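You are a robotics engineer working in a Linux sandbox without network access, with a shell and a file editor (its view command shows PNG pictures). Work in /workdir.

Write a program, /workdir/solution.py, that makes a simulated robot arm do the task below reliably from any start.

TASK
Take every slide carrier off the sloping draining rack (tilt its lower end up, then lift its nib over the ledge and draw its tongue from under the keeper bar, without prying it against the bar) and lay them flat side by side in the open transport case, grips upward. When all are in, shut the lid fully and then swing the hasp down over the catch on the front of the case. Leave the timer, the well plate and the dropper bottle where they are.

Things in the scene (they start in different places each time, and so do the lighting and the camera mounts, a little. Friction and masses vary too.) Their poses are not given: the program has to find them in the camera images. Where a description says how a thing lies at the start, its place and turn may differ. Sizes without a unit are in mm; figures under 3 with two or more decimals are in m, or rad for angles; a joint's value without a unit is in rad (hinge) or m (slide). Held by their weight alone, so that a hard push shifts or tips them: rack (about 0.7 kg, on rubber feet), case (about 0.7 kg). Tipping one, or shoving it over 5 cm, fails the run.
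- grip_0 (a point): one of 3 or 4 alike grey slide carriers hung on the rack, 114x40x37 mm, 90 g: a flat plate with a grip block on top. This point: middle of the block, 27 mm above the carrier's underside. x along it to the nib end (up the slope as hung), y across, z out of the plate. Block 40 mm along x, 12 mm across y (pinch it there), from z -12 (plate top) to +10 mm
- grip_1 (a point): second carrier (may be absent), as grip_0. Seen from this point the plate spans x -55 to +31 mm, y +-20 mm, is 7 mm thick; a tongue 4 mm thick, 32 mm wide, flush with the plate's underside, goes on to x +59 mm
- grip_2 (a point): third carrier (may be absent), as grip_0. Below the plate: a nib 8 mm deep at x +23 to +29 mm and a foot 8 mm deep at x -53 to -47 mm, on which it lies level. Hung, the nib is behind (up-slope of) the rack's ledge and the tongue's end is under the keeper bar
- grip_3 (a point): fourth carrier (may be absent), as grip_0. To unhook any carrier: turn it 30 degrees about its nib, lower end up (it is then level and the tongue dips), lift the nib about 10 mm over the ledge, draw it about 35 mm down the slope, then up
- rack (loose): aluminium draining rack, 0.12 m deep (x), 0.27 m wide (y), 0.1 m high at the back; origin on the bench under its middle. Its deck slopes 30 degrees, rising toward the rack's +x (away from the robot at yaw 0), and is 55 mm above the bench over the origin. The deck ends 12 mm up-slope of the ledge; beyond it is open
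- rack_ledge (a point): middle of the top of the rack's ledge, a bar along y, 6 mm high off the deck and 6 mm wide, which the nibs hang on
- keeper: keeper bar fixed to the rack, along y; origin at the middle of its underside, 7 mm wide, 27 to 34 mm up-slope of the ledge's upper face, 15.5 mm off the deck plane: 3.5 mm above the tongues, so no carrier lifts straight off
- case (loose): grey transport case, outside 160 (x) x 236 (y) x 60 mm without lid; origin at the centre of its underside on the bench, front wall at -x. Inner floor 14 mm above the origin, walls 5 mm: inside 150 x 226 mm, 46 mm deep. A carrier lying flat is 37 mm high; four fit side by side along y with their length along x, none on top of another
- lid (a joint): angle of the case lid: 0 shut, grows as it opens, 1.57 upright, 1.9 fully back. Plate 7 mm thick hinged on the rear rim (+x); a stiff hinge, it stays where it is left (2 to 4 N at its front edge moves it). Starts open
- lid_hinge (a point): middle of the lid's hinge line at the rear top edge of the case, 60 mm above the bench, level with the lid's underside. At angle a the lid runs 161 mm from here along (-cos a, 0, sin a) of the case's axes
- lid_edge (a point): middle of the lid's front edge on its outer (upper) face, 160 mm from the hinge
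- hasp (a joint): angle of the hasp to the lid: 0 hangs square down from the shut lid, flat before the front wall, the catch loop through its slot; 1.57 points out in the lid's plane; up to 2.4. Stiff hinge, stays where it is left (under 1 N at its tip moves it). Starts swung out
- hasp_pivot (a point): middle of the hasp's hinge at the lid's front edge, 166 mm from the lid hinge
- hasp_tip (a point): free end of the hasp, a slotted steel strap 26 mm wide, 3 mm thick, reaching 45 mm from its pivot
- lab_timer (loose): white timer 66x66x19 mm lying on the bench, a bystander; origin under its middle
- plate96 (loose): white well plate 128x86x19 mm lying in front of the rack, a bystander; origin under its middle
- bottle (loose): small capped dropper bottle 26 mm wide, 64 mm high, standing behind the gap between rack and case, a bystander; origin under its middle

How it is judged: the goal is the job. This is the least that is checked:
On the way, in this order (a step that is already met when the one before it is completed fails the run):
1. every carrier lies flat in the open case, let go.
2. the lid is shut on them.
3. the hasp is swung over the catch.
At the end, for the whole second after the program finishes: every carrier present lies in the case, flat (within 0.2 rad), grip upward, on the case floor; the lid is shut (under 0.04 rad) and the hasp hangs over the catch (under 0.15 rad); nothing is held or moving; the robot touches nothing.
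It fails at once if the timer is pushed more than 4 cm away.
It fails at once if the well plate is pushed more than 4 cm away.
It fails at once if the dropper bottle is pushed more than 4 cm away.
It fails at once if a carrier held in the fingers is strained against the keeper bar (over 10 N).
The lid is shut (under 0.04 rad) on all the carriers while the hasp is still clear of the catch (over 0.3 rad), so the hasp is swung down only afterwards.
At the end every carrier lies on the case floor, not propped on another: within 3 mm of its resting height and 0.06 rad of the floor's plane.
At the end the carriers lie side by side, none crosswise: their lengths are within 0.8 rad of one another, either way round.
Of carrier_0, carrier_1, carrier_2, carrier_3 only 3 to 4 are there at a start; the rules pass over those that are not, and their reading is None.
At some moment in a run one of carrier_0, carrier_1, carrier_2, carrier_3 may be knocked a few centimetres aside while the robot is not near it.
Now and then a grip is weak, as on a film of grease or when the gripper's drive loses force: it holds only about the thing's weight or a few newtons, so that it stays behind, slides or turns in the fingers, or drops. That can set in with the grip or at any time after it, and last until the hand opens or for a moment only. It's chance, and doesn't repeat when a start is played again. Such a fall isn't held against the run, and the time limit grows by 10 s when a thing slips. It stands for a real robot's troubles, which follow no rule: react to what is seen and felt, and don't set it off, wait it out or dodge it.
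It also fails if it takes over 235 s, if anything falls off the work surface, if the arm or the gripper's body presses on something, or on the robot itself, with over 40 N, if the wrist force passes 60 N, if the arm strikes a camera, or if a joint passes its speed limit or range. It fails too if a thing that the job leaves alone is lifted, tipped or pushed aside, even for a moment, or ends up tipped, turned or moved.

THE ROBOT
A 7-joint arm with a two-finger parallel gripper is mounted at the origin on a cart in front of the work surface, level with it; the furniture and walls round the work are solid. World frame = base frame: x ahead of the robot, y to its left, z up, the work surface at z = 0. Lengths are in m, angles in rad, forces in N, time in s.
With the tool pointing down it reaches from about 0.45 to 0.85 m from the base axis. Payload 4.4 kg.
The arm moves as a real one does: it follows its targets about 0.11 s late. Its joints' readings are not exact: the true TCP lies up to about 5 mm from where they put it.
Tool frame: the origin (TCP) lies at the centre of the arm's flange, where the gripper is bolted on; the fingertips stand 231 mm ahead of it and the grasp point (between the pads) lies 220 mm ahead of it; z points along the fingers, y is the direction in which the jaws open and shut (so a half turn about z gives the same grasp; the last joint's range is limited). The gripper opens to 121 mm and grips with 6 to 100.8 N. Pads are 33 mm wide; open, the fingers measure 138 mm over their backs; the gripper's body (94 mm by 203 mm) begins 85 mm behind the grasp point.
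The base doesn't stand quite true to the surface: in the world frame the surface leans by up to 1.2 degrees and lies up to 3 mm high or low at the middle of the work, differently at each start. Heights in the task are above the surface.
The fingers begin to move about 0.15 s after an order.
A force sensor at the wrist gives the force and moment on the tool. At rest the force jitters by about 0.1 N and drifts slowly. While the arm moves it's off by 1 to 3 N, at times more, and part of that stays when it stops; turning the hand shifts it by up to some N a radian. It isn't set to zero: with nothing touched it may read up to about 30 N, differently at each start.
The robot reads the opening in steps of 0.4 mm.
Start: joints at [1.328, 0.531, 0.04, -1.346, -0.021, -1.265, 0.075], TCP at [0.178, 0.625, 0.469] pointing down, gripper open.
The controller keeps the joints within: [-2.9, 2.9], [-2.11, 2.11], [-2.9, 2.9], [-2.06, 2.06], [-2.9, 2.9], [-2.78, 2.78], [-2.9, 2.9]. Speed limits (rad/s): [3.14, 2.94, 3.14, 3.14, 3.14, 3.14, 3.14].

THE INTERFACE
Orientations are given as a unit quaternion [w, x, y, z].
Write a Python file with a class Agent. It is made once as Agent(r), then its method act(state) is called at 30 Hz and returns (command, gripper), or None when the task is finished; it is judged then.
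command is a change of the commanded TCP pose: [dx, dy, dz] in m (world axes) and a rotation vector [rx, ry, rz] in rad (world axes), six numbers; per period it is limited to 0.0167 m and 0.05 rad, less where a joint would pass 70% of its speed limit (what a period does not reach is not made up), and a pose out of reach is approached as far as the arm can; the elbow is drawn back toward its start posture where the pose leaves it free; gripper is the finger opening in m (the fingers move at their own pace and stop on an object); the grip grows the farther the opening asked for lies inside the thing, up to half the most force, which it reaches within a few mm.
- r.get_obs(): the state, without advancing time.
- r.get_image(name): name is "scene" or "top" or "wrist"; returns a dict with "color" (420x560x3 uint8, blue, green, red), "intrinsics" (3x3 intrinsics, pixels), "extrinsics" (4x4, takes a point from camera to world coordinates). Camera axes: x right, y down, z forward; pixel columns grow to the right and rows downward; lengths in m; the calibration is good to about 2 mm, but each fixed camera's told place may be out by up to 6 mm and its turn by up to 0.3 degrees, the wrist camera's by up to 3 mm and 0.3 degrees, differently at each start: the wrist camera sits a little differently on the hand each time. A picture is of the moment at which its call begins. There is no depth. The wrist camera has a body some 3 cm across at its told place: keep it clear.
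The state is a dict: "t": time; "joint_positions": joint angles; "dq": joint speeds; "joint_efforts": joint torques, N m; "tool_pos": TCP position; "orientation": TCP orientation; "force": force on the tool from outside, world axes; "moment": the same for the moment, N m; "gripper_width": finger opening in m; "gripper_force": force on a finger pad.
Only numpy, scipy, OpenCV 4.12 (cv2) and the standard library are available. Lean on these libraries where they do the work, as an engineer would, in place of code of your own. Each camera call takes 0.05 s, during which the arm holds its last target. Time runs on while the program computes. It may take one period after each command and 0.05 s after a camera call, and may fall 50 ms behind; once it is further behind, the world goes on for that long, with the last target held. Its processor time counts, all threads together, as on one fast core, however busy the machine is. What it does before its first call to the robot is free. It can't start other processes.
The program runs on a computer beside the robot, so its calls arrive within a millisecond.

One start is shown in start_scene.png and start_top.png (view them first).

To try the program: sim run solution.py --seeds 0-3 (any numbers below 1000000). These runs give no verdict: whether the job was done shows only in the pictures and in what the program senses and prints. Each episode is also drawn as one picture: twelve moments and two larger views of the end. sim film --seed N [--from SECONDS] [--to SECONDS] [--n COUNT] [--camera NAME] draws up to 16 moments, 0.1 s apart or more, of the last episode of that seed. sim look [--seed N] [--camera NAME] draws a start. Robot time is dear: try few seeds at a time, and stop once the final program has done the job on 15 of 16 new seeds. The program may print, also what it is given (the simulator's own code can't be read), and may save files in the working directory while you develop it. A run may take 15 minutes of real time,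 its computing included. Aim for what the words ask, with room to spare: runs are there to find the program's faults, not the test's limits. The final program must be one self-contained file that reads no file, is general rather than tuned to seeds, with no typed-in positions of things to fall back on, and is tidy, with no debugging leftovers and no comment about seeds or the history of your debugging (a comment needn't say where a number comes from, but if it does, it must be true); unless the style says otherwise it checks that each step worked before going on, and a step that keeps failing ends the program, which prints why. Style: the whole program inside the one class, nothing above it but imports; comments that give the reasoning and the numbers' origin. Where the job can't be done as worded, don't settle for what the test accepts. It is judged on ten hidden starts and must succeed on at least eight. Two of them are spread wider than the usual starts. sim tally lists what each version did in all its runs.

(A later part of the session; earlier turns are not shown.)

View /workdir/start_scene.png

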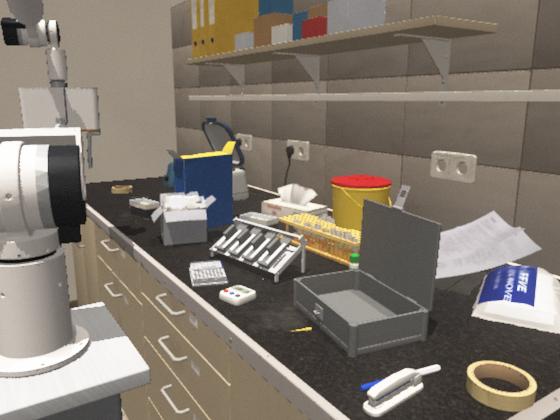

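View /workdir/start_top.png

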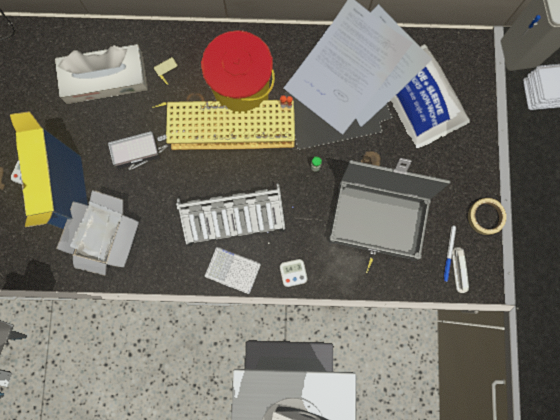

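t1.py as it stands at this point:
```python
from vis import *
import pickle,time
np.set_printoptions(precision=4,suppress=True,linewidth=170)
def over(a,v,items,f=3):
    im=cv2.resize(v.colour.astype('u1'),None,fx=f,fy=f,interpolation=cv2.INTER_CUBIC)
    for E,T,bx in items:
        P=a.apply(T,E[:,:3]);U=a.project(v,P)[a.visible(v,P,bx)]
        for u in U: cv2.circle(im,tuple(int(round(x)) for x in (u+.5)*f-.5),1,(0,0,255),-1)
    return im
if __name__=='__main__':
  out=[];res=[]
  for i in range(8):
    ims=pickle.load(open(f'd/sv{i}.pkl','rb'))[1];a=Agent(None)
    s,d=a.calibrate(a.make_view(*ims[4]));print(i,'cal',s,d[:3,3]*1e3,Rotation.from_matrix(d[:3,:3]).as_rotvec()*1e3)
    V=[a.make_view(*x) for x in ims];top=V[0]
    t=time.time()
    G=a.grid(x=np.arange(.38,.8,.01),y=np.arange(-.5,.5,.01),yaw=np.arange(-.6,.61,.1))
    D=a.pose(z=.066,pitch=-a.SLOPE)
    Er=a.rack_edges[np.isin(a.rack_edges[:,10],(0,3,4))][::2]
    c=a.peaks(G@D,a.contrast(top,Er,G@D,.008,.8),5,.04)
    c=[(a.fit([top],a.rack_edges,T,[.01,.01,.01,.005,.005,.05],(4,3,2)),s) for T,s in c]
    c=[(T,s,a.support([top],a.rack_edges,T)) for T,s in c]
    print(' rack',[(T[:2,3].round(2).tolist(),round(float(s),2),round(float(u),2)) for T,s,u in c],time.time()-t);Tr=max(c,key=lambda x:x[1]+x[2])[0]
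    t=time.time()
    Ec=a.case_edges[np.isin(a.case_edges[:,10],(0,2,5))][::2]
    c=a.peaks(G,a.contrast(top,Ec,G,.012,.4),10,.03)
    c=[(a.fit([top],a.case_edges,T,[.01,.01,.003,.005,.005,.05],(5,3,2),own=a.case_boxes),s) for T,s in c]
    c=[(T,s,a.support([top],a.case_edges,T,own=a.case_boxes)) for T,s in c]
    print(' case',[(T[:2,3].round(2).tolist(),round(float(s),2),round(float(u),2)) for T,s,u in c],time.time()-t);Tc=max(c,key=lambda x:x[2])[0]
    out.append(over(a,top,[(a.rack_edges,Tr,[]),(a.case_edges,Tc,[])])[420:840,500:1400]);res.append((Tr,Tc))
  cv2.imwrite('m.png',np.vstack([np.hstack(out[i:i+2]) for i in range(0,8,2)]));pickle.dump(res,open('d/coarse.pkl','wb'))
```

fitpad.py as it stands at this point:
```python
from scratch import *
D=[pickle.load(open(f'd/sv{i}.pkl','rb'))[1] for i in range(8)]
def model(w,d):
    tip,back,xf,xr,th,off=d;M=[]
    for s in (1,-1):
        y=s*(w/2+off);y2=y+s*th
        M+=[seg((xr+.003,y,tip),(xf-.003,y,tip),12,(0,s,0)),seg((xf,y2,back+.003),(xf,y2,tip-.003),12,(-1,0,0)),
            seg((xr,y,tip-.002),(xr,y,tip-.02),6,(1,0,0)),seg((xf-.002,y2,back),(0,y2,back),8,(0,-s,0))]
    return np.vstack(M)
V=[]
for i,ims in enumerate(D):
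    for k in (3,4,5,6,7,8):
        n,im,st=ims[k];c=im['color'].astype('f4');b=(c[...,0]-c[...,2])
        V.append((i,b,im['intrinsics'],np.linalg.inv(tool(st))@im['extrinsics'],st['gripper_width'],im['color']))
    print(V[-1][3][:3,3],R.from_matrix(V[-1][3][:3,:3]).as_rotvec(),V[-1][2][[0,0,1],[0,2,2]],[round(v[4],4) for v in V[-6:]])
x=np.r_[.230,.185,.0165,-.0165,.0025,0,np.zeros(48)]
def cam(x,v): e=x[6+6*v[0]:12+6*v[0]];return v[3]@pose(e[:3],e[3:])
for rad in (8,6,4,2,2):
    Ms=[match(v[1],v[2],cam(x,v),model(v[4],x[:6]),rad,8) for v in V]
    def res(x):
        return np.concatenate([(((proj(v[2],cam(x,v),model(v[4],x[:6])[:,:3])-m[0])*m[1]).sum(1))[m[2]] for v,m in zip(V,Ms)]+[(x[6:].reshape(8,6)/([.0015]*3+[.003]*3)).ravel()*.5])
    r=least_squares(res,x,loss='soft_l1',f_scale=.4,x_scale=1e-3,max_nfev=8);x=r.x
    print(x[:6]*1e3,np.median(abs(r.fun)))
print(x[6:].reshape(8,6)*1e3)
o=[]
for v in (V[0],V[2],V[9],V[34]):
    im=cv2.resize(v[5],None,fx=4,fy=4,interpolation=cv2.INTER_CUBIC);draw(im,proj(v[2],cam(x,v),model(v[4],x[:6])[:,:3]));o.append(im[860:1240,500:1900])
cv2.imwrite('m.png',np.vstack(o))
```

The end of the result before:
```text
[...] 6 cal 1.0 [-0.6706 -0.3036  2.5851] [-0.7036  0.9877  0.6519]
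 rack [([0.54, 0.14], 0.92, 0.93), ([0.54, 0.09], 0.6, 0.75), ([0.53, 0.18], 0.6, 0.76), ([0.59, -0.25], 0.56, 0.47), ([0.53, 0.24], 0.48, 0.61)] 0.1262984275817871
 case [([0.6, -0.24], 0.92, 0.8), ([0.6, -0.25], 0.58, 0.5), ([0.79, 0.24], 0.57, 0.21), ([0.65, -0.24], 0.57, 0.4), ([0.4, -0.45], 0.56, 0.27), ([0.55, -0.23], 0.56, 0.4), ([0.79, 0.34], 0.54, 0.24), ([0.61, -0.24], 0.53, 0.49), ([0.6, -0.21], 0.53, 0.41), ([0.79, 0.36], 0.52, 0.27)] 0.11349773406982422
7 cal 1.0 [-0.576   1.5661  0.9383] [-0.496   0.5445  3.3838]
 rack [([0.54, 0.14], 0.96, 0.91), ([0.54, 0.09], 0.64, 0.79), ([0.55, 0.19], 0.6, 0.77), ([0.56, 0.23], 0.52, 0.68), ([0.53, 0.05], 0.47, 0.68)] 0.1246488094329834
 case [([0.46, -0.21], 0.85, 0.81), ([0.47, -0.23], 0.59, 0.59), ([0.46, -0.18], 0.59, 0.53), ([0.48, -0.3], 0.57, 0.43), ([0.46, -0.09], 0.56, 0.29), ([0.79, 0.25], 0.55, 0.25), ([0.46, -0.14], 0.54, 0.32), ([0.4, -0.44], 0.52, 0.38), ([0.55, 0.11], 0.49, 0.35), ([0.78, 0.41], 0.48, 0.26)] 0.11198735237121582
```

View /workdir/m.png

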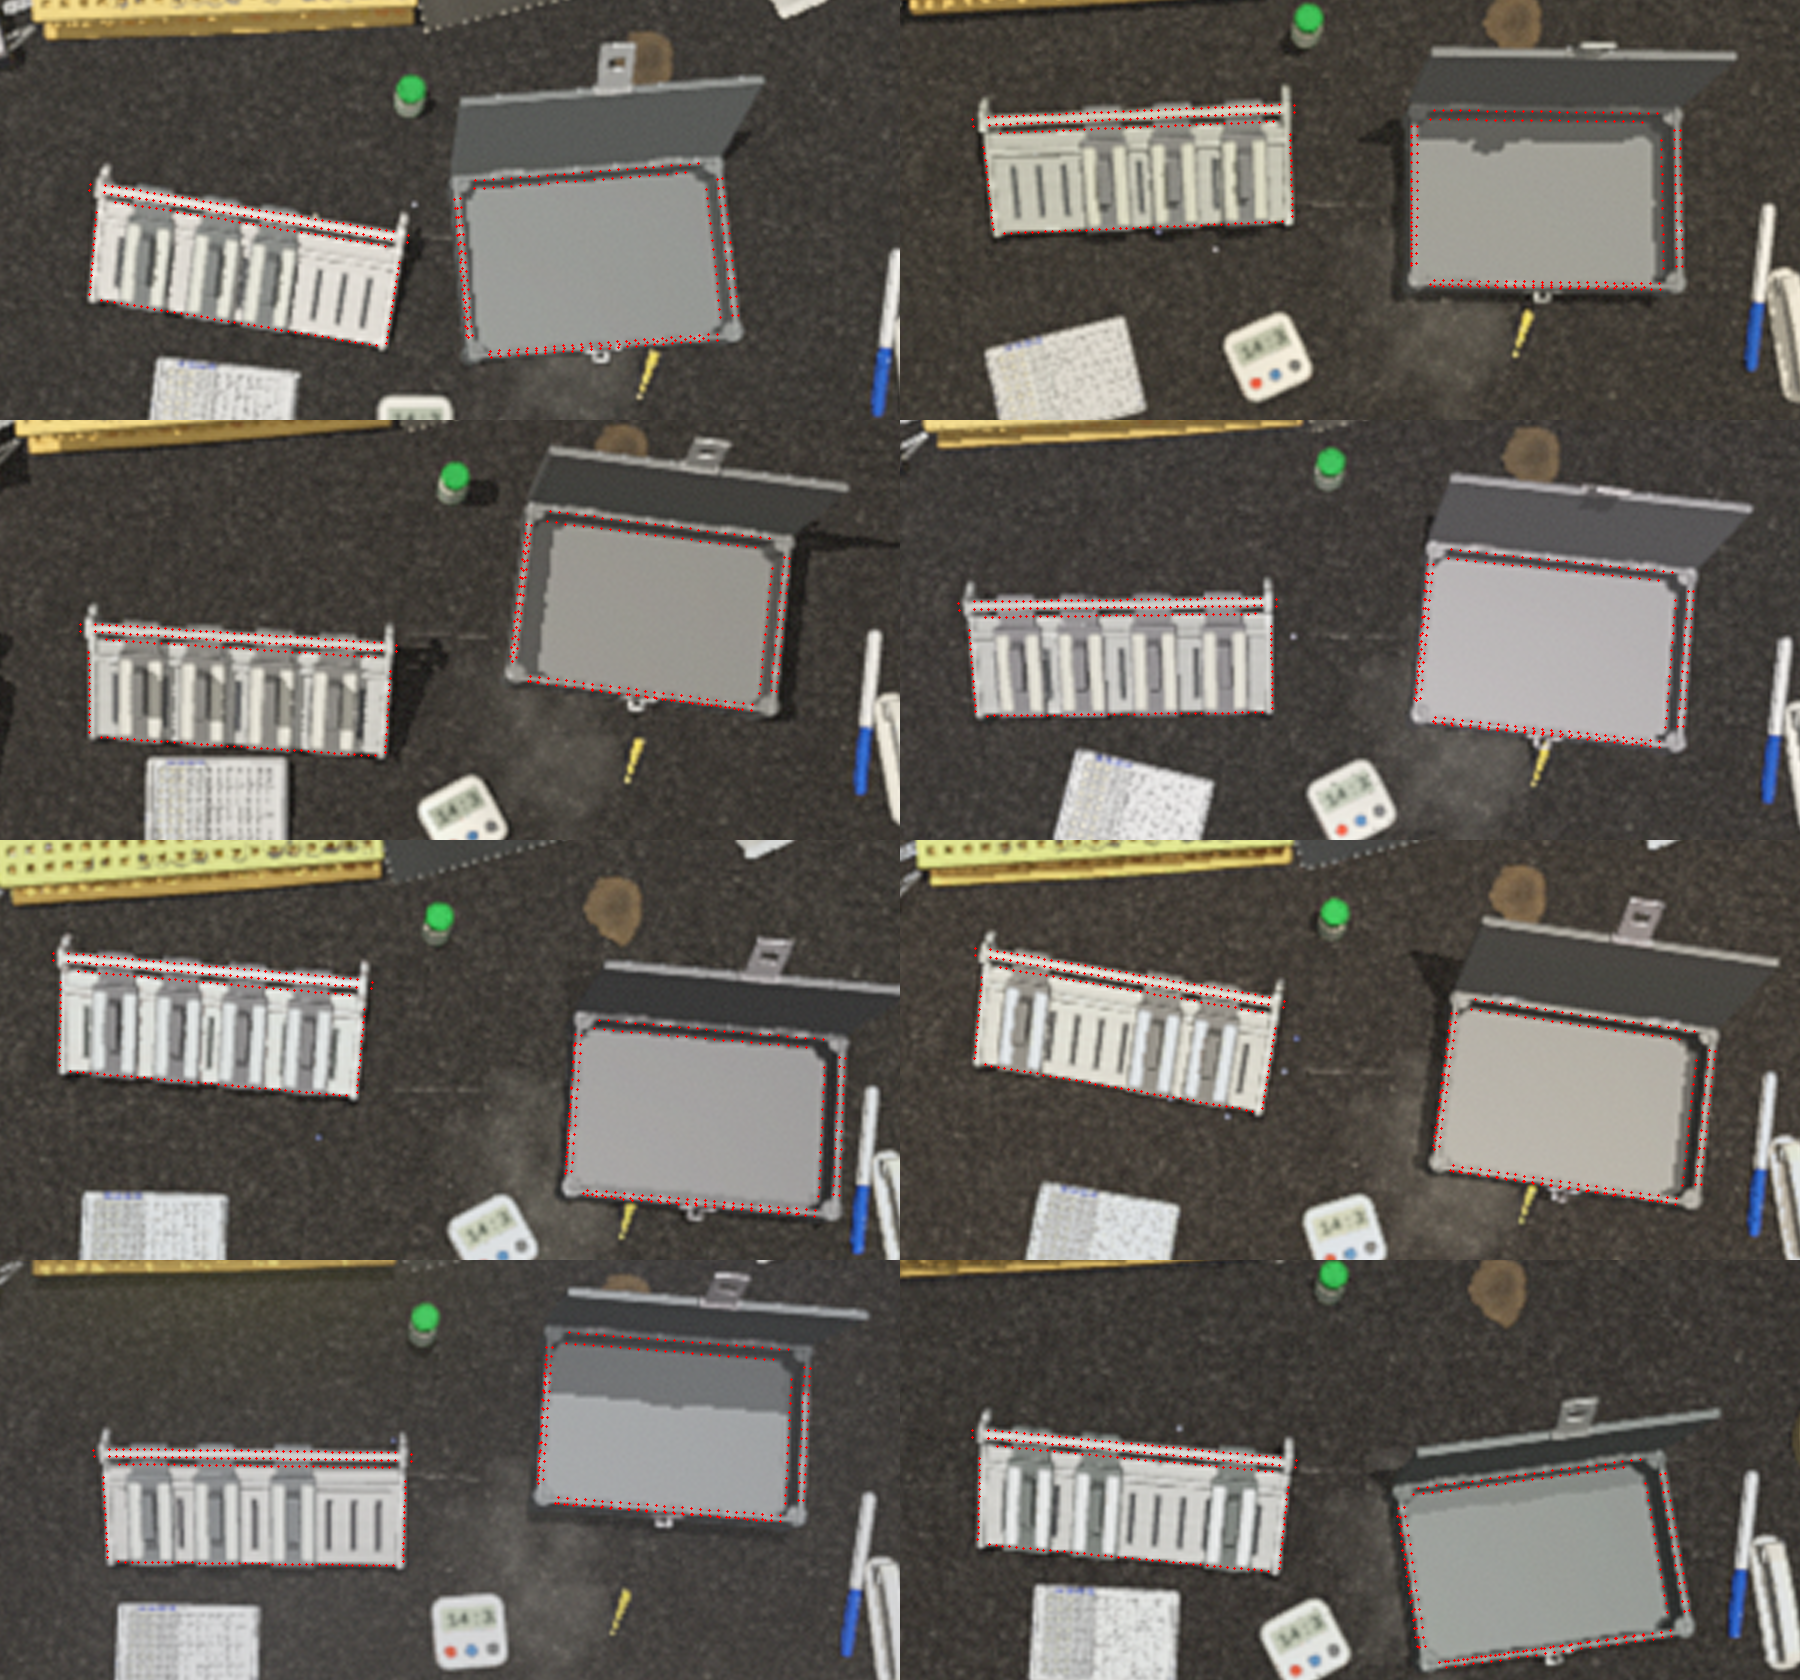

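```bash
cd /workdir; cat > t2.py <<'E'
from t1 import *
import collections
C=pickle.load(open('d/coarse.pkl','rb'))
stat=collections.defaultdict(list)
def acc(a,name,V,E,T,boxes,own):
    for v in V:
        m=a.match(v,E,T,3,list(boxes)+a.boxes(T,own))
        P=a.apply(T,E[m.found,:3]);s=((a.project(v,a.apply(T,E[m.found,:3]+1e-3*E[m.found,6:9]))-a.project(v,P))*m.normal).sum(1)
        for k,o in zip(E[m.found,10],m.offset[m.found]/s): stat[name,int(k)].append(o)
def lid_edges(a):
    X,Y,Z=np.eye(3)
    return a.edges([((-161,18,0),(-161,116,0),Z,0),((-161,18,7),(-161,116,7),-Z,0),((-155,118,3.5),(-20,118,3.5),-Y,0)],8)
def hasp_edges(a):
    X,Y,Z=np.eye(3)
    return a.edges([((0,13,-6),(0,13,-44),-Y,0),((0,0,-45),(0,12,-45),Z,0),((0,7,-21),(0,7,-33),Y,0)],3)
out=[];out2=[]
for i in range(8):
    ims=pickle.load(open(f'd/sv{i}.pkl','rb'))[1];a=Agent(None)
    a.calibrate(a.make_view(*ims[4]))
    V=[a.make_view(*x) for x in ims];Tr,Tc=C[i]
    d=np.arange(-.018,.0181,.003)
    G=a.grid(x=d,y=d,z=[-.006,0,.006])@Tr
    Tr2=G[a.contrast(V[4],a.rack_edges,G,.003).argmax()]
    Tr2=a.fit(V[4:7],a.rack_edges,Tr2,[.005]*3+[.02]*3,(5,3,2),own=a.rack_boxes)
    G=Tr2@a.grid(x=-.023,y=np.arange(-.115,.115,.002),z=.027)
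    c=a.peaks(G,a.contrast(V[4],a.slides,G,.0015),6,.03)
    cs=[]
    for T,s in c:
        T=a.fit(V[4:7],a.slides,T,[.003]*3+[.02]*3,(3,2,2),a.boxes(Tr2,a.rack_boxes),a.carrier_boxes)
        u=a.support(V[4:7],a.slides,T,a.boxes(Tr2,a.rack_boxes),a.carrier_boxes)
        rel=np.linalg.inv(Tr2)@T
        print('   ',round(s,2),round(u,2),rel[:3,3]*1e3,Rotation.from_matrix(rel[:3,:3]).as_rotvec())
        if u>.7: cs.append(T)
    bx=sum([a.boxes(T,a.carrier_boxes) for T in cs],[])
    E=np.vstack([a.rack_edges,a.rack_slots+np.eye(11)[10]*10])
    Tr2=a.fit(V[4:7],E,Tr2,[.005]*3+[.02]*3,(3,2),bx,own=a.rack_boxes)
    acc(a,'rack',V[4:7],E,Tr2,bx,a.rack_boxes)
    for T in cs:
        acc(a,'slide',V[4:7],a.slides,T,bx+a.boxes(Tr2,a.rack_boxes),[]);acc(a,'tongue',V[4:7],a.tongue,T,bx+a.boxes(Tr2,a.rack_boxes),[])
    G=a.grid(x=d,y=d,z=[-.006,0,.006])@Tc
    Tc2=G[a.contrast(V[9],a.case_edges,G,.0025).argmax()]
    Tc2=a.fit(V[7:10],a.case_edges,Tc2,[.005]*3+[.02]*3,(4,3,2),own=a.case_boxes)
    acc(a,'case',V[7:10],a.case_edges,Tc2,[],a.case_boxes)
    e=lambda T:Rotation.from_matrix(T[:3,:3]).as_euler('xyz')
    print(i,'rack',Tr2[:3,3],e(Tr2),a.support(V[4:7],E,Tr2,bx,a.rack_boxes),'case',Tc2[:3,3],e(Tc2),a.support(V[7:10],a.case_edges,Tc2,own=a.case_boxes),'dz',(np.linalg.inv(Tc2)@Tr2)[2,3])
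    for k in (7,8,9):
        T=a.fit([V[k]],a.case_edges,Tc2,[.005]*3+[.02]*3,(3,2),own=a.case_boxes);print('    single',(T-Tc2)[:3,3]*1e3,end='')
    A=np.arange(1.3,2,.005);G=Tc2@a.pose(x=.08,z=.06,pitch=A)
    s=a.contrast(V[8],lid_edges(a),G,.0015);L=G[s.argmax()]
    H=np.arange(.5,2.4,.02);G=L@a.pose(x=-.166,z=.0035,pitch=H);s2=a.contrast(V[8],hasp_edges(a),G,.0012)
    print('\n    lid',A[s.argmax()],s.max(),'hasp',H[s2.argmax()],s2.max())
    out.append(over(a,V[5],[(E,Tr2,bx)]+[(np.vstack([a.slides,a.tongue]),T,bx) for T in cs],2)[:600])
    out2.append(over(a,V[8],[(a.case_edges,Tc2,a.boxes(Tc2,a.case_boxes)),(lid_edges(a),L,[]),(hasp_edges(a),G[s2.argmax()],[])],3)[300:900,200:1500])
for k in sorted(stat): print(k,len(stat[k]),np.percentile(stat[k],[25,50,75]))
cv2.imwrite('m.png',np.vstack([np.hstack(out[i:i+2]) for i in range(0,8,2)]))
cv2.imwrite('m2.png',np.vstack([np.hstack(out2[i:i+2]) for i in range(0,8,2)]))
E
OMP_NUM_THREADS=1 python3 t2.py
```

View /workdir/m.png

View /workdir/m2.png

```text
    0.64 0.9 [-29.5173  88.1545  17.4029] [-0.0373  0.006   0.0145]
    0.58 0.28 [-24.6962 -18.4348  24.117 ] [-0.0001  0.0026 -0.011 ]
    0.52 0.97 [-30.2313  28.4548  16.3995] [0.0086 0.0017 0.0053]
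    0.28 0.0 [-23. -77.  27.] [-0.  0.  0.]
    -0.12 0.0 [ -23. -115.   27.] [-0.  0.  0.]
    -1.0 0.0 [ -23. -115.   27.] [-0.  0.  0.]
0 rack [0.5405 0.1571 0.0814] [ 0.0036 -0.5434 -0.1582] 0.4958217270194986 case [ 0.5239 -0.1387  0.0017] [0.0126 0.0128 0.0834] 0.9423728813559322 dz 0.07653398294359151
    single [-0.2162 -0.6118 -1.4764]    single [-0.4751 -0.0407  0.0487]    single [ 0.5527  0.5623 -0.8834]
    lid 1.7299999999999909 0.70103246 hasp 2.0000000000000013 1.0
    0.64 0.47 [-27.4639  -2.9888  17.4188] [ 0.0313  0.0932 -0.013 ]
    0.62 0.82 [-27.1142  31.0255  18.353 ] [-0.0566  0.0599 -0.0058]
    0.54 0.9 [-28.797  -91.3074  14.1247] [ 0.1063  0.0888 -0.0311]
    0.39 0.28 [-18.3672 107.5471  29.543 ] [ 0.0465  0.0644 -0.0137]
    0.29 0.33 [-25.8891 -48.9058  23.9108] [-0.4138 -0.0034 -0.0043]
    0.24 0.32 [-22.0769  69.0569  22.1067] [ 0.038   0.0079 -0.015 ]
1 rack [0.5994 0.1447 0.0714] [-0.0385 -0.527   0.0383] 0.6775757575757576 case [ 0.543  -0.2082  0.001 ] [ 0.0044  0.0217 -0.0317] 0.9080779944289693 dz 0.069774774119573
    single [-0.1891 -1.1149 -1.8094]    single [-0.0953  0.2165 -0.9482]    single [ 0.6996  0.2143 -0.7688]
    lid 1.5999999999999936 0.59903896 hasp 1.4200000000000008 0.8099672
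    0.42 0.0 [-23.  55.  27.] [-0.  0.  0.]
    0.36 0.0 [-23. -49.  27.] [-0.  0.  0.]
    0.25 0.0 [-23.   7.  27.] [-0.  0.  0.]
    0.12 0.0 [-23.  99.  27.] [-0.  0.  0.]
    0.04 0.0 [ -23. -107.   27.] [-0.  0.  0.]
    -1.0 0.0 [ -23. -115.   27.] [-0.  0.  0.]
2 rack [0.508  0.1545 0.0782] [ 0.0024 -0.0318 -0.0909] 0.7348066298342542 case [ 0.5589 -0.2056 -0.0036] [ 0.014  -0.0013 -0.1609] 0.8711111111111111 dz 0.07710178081734578
    single [-0.1621 -0.9345 -1.3678]    single [-0.0537  0.183  -1.0541]    single [ 0.3909  0.1689 -0.2713]
    lid 1.5899999999999939 0.62050676 hasp 1.720000000000001 0.9077386
    0.66 0.87 [-27.8747 -31.143   20.0268] [ 0.0255  0.0031 -0.0123]
    0.6 0.7 [-25.9817 -92.4658  23.1223] [0.0021 0.0507 0.003 ]
    0.58 0.78 [-28.2408  32.9374  18.92  ] [-0.0087 -0.0006  0.0054]
    0.25 0.82 [-28.1015  87.2056  18.8164] [-0.0414  0.0007  0.0255]
    -1.0 0.31 [ -26.8865 -118.6248   21.7264] [-0.0083  0.0027 -0.001 ]
    -1.0 0.31 [ -26.8865 -118.6248   21.7264] [-0.0083  0.0027 -0.001 ]
3 rack [0.5494 0.1792 0.0722] [ 0.0429 -0.5513 -0.0221] 0.41032608695652173 case [ 0.5297 -0.2005 -0.0033] [ 0.0082 -0.0147 -0.1215] 0.863481228668942 dz 0.07278965440296399
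    single [-0.1432 -1.3578 -2.5237]    single [-0.3933  0.0452 -0.1387]    single [ 0.5639  0.3515 -0.8821]
    lid 1.6699999999999922 0.60528386 hasp 1.3200000000000007 0.4272466
    0.88 0.89 [-23.3763 -87.4205  25.799 ] [ 0.0809 -0.0038  0.0015]
    0.82 0.85 [-22.7971  27.9613  27.3904] [-0.0879  0.0047 -0.0058]
    0.8 0.9 [-22.4649  82.922   28.3791] [-0.0587  0.0036 -0.0104]
    0.71 0.8 [-23.5301 -30.6638  25.6924] [ 0.0482 -0.0055 -0.0042]
    -1.0 0.38 [ -22.6558 -110.6284   30.1311] [-0.1311 -0.0334  0.0006]
    -1.0 0.38 [ -22.6558 -110.6284   30.1311] [-0.1311 -0.0334  0.0006]
4 rack [0.6287 0.168  0.0683] [-0.0163 -0.5242 -0.1078] 0.8869426751592356 case [ 0.5126 -0.2569  0.0053] [-0.007   0.0186 -0.1151] 0.832579185520362 dz 0.06725727868623144
    single [-0.1334 -1.7931 -2.7367]    single [0. 0. 0.]    single [ 0.4213  0.1286 -0.6935]
    lid 1.5949999999999938 0.61434716 hasp 1.9600000000000013 0.967645
    0.85 0.87 [-24.7044 -29.249   23.2005] [ 0.0472 -0.0063 -0.0027]
    0.78 0.93 [-24.7086 -80.7732  22.9339] [ 0.096   0.0401 -0.0147]
    0.71 0.92 [-23.2342  90.0681  26.1334] [-0.0557  0.0106 -0.0103]
    0.41 0.4 [-23.1743  50.6879  20.0562] [0.014  0.0458 0.0027]
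    0.09 0.36 [-22.5954  10.5909  21.4013] [ 0.0024  0.027  -0.0004]
    0.01 0.26 [ -22.917  -110.0133   31.1238] [-0.0079  0.0116 -0.0042]
5 rack [0.6043 0.1636 0.0686] [ 0.0088 -0.534  -0.1944] 0.9317851959361393 case [ 0.5123 -0.2283 -0.0051] [ 0.0196  0.0045 -0.1635] 0.9209302325581395 dz 0.0658658485472859
    single [-0.1325 -1.7883 -3.4686]    single [0. 0. 0.]    single [ 0.4137  0.162  -0.6069]
    lid 1.7099999999999913 0.6461687 hasp 1.9200000000000013 1.0
    0.73 0.0 [-23.  -3.  27.] [-0.  0.  0.]
    0.72 0.0 [-23.  79.  27.] [-0.  0.  0.]
    0.69 0.0 [-23. -45.  27.] [-0.  0.  0.]
    0.46 0.0 [-23.  47.  27.] [-0.  0.  0.]
    0.21 0.09 [ -21.9762 -109.0017   26.3084] [-0.0011  0.0002 -0.0015]
    -0.21 0.0 [-23. 111.  27.] [-0.  0.  0.]
6 rack [0.5348 0.1458 0.0818] [-0.0297 -0.4775  0.0222] 0.4973821989528796 case [ 0.5914 -0.2313  0.0002] [ 0.0036  0.009  -0.0601] 0.8959537572254336 dz 0.07958633783132314
    single [-0.1539 -1.0651 -1.3979]    single [-0.2931  0.282  -0.6399]    single [ 0.498   0.1323 -0.4666]
    lid 1.4799999999999962 0.59984726 hasp 1.8800000000000012 0.9800895
    0.72 0.84 [-30.2282  80.1989  15.2206] [-0.077   0.001   0.0385]
    0.58 0.59 [-29.76   20.952  16.279] [0.0052 0.0032 0.0043]
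    0.57 0.0 [-23. -93.  27.] [ 0. -0. -0.]
    0.34 0.03 [-22.9425 -47.      26.9587] [-0.  0. -0.]
    0.06 0.2 [-23.9189 109.9452  24.2702] [0.0054 0.0018 0.007 ]
    -0.02 0.12 [-22.6941 -13.1402  27.2672] [ 0.0001 -0.0002 -0.0003]
7 rack [0.5407 0.1408 0.0815] [ 0.0472 -0.5253 -0.1342] 0.43765903307888043 case [ 0.4792 -0.2138 -0.0023] [0.0158 0.0445 0.115 ] 0.3945945945945946 dz 0.08284275707522498
    single [0.8101 0.4373 0.994 ]    single [0. 0. 0.]    single [ 1.2108  0.3328 -0.2551]
    lid 1.394999999999998 0.65151834 hasp 2.0200000000000014 0.93570083
('case', 0) 77 [0.273  0.4735 0.839 ]
('case', 1) 85 [0.0941 0.3608 0.5854]
('case', 2) 429 [0.399  0.6708 0.9998]
('case', 3) 413 [-0.0992  0.1457  0.3505]
('case', 4) 528 [-0.2917 -0.1037  0.2484]
('case', 5) 438 [-0.2875  0.2217  0.3997]
('case', 6) 101 [-0.1878  0.2283  0.7156]
('case', 7) 359 [-0.6613 -0.311   0.155 ]
('rack', 0) 930 [-0.9786 -0.3514  0.101 ]
('rack', 1) 874 [-0.6219 -0.3227 -0.0714]
('rack', 2) 485 [-0.3621 -0.012   0.3532]
('rack', 3) 120 [-0.2016  0.2343  0.6616]
('rack', 4) 226 [-0.0865  0.2051  0.6664]
('rack', 5) 23 [-0.7726 -0.2858  0.6532]
('rack', 10) 92 [-0.4647 -0.1579  0.0966]
('rack', 11) 92 [-0.4647 -0.1579  0.0966]
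('rack', 12) 15 [-0.4815 -0.3938  0.0591]
('rack', 13) 23 [-0.5836 -0.0393  0.104 ]
('rack', 14) 20 [-0.4597 -0.1796  0.6302]
('rack', 15) 15 [-0.3001 -0.0625  0.0798]
('rack', 16) 46 [-0.6787 -0.4402  0.0635]
('rack', 17) 78 [-0.2983  0.0927  0.4325]
('rack', 18) 16 [-0.3584 -0.1553  0.0051]
('rack', 19) 15 [-0.2907 -0.023   0.0958]
('rack', 20) 73 [-0.4876 -0.1052  0.0375]
('rack', 21) 32 [-0.0661  0.2089  1.5906]
('rack', 22) 36 [-0.3293  0.1731  0.5922]
('rack', 23) 42 [-0.1833  0.1664  0.5184]
('rack', 24) 10 [-0.116   0.3062  0.5998]
('rack', 25) 6 [-0.1995 -0.1913  0.1836]
('rack', 26) 8 [-0.6779  0.3073  0.7526]
('rack', 27) 7 [-0.2053 -0.132   0.4022]
('rack', 28) 25 [-0.293   0.2787  0.6452]
('rack', 29) 33 [-0.1622  0.2626  0.542 ]
('rack', 30) 6 [0.2684 0.6489 0.6992]
('rack', 31) 7 [-0.3007 -0.1883  0.237 ]
('rack', 32) 16 [0.0156 0.39   0.6357]
('rack', 33) 26 [-0.3337 -0.0789  0.132 ]
('slide', 0) 878 [-0.0996  0.0968  0.3213]
('slide', 1) 1227 [0.0933 0.3212 0.5802]
('slide', 2) 108 [-0.2439  0.5999  1.3368]
('slide', 3) 265 [-0.2177  0.0616  0.4489]
('tongue', 0) 333 [-0.5371  0.0177  0.4472]
('tongue', 1) 360 [-0.3546  0.0091  0.3658]
('tongue', 2) 136 [-1.0641 -0.416   0.1008]
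```

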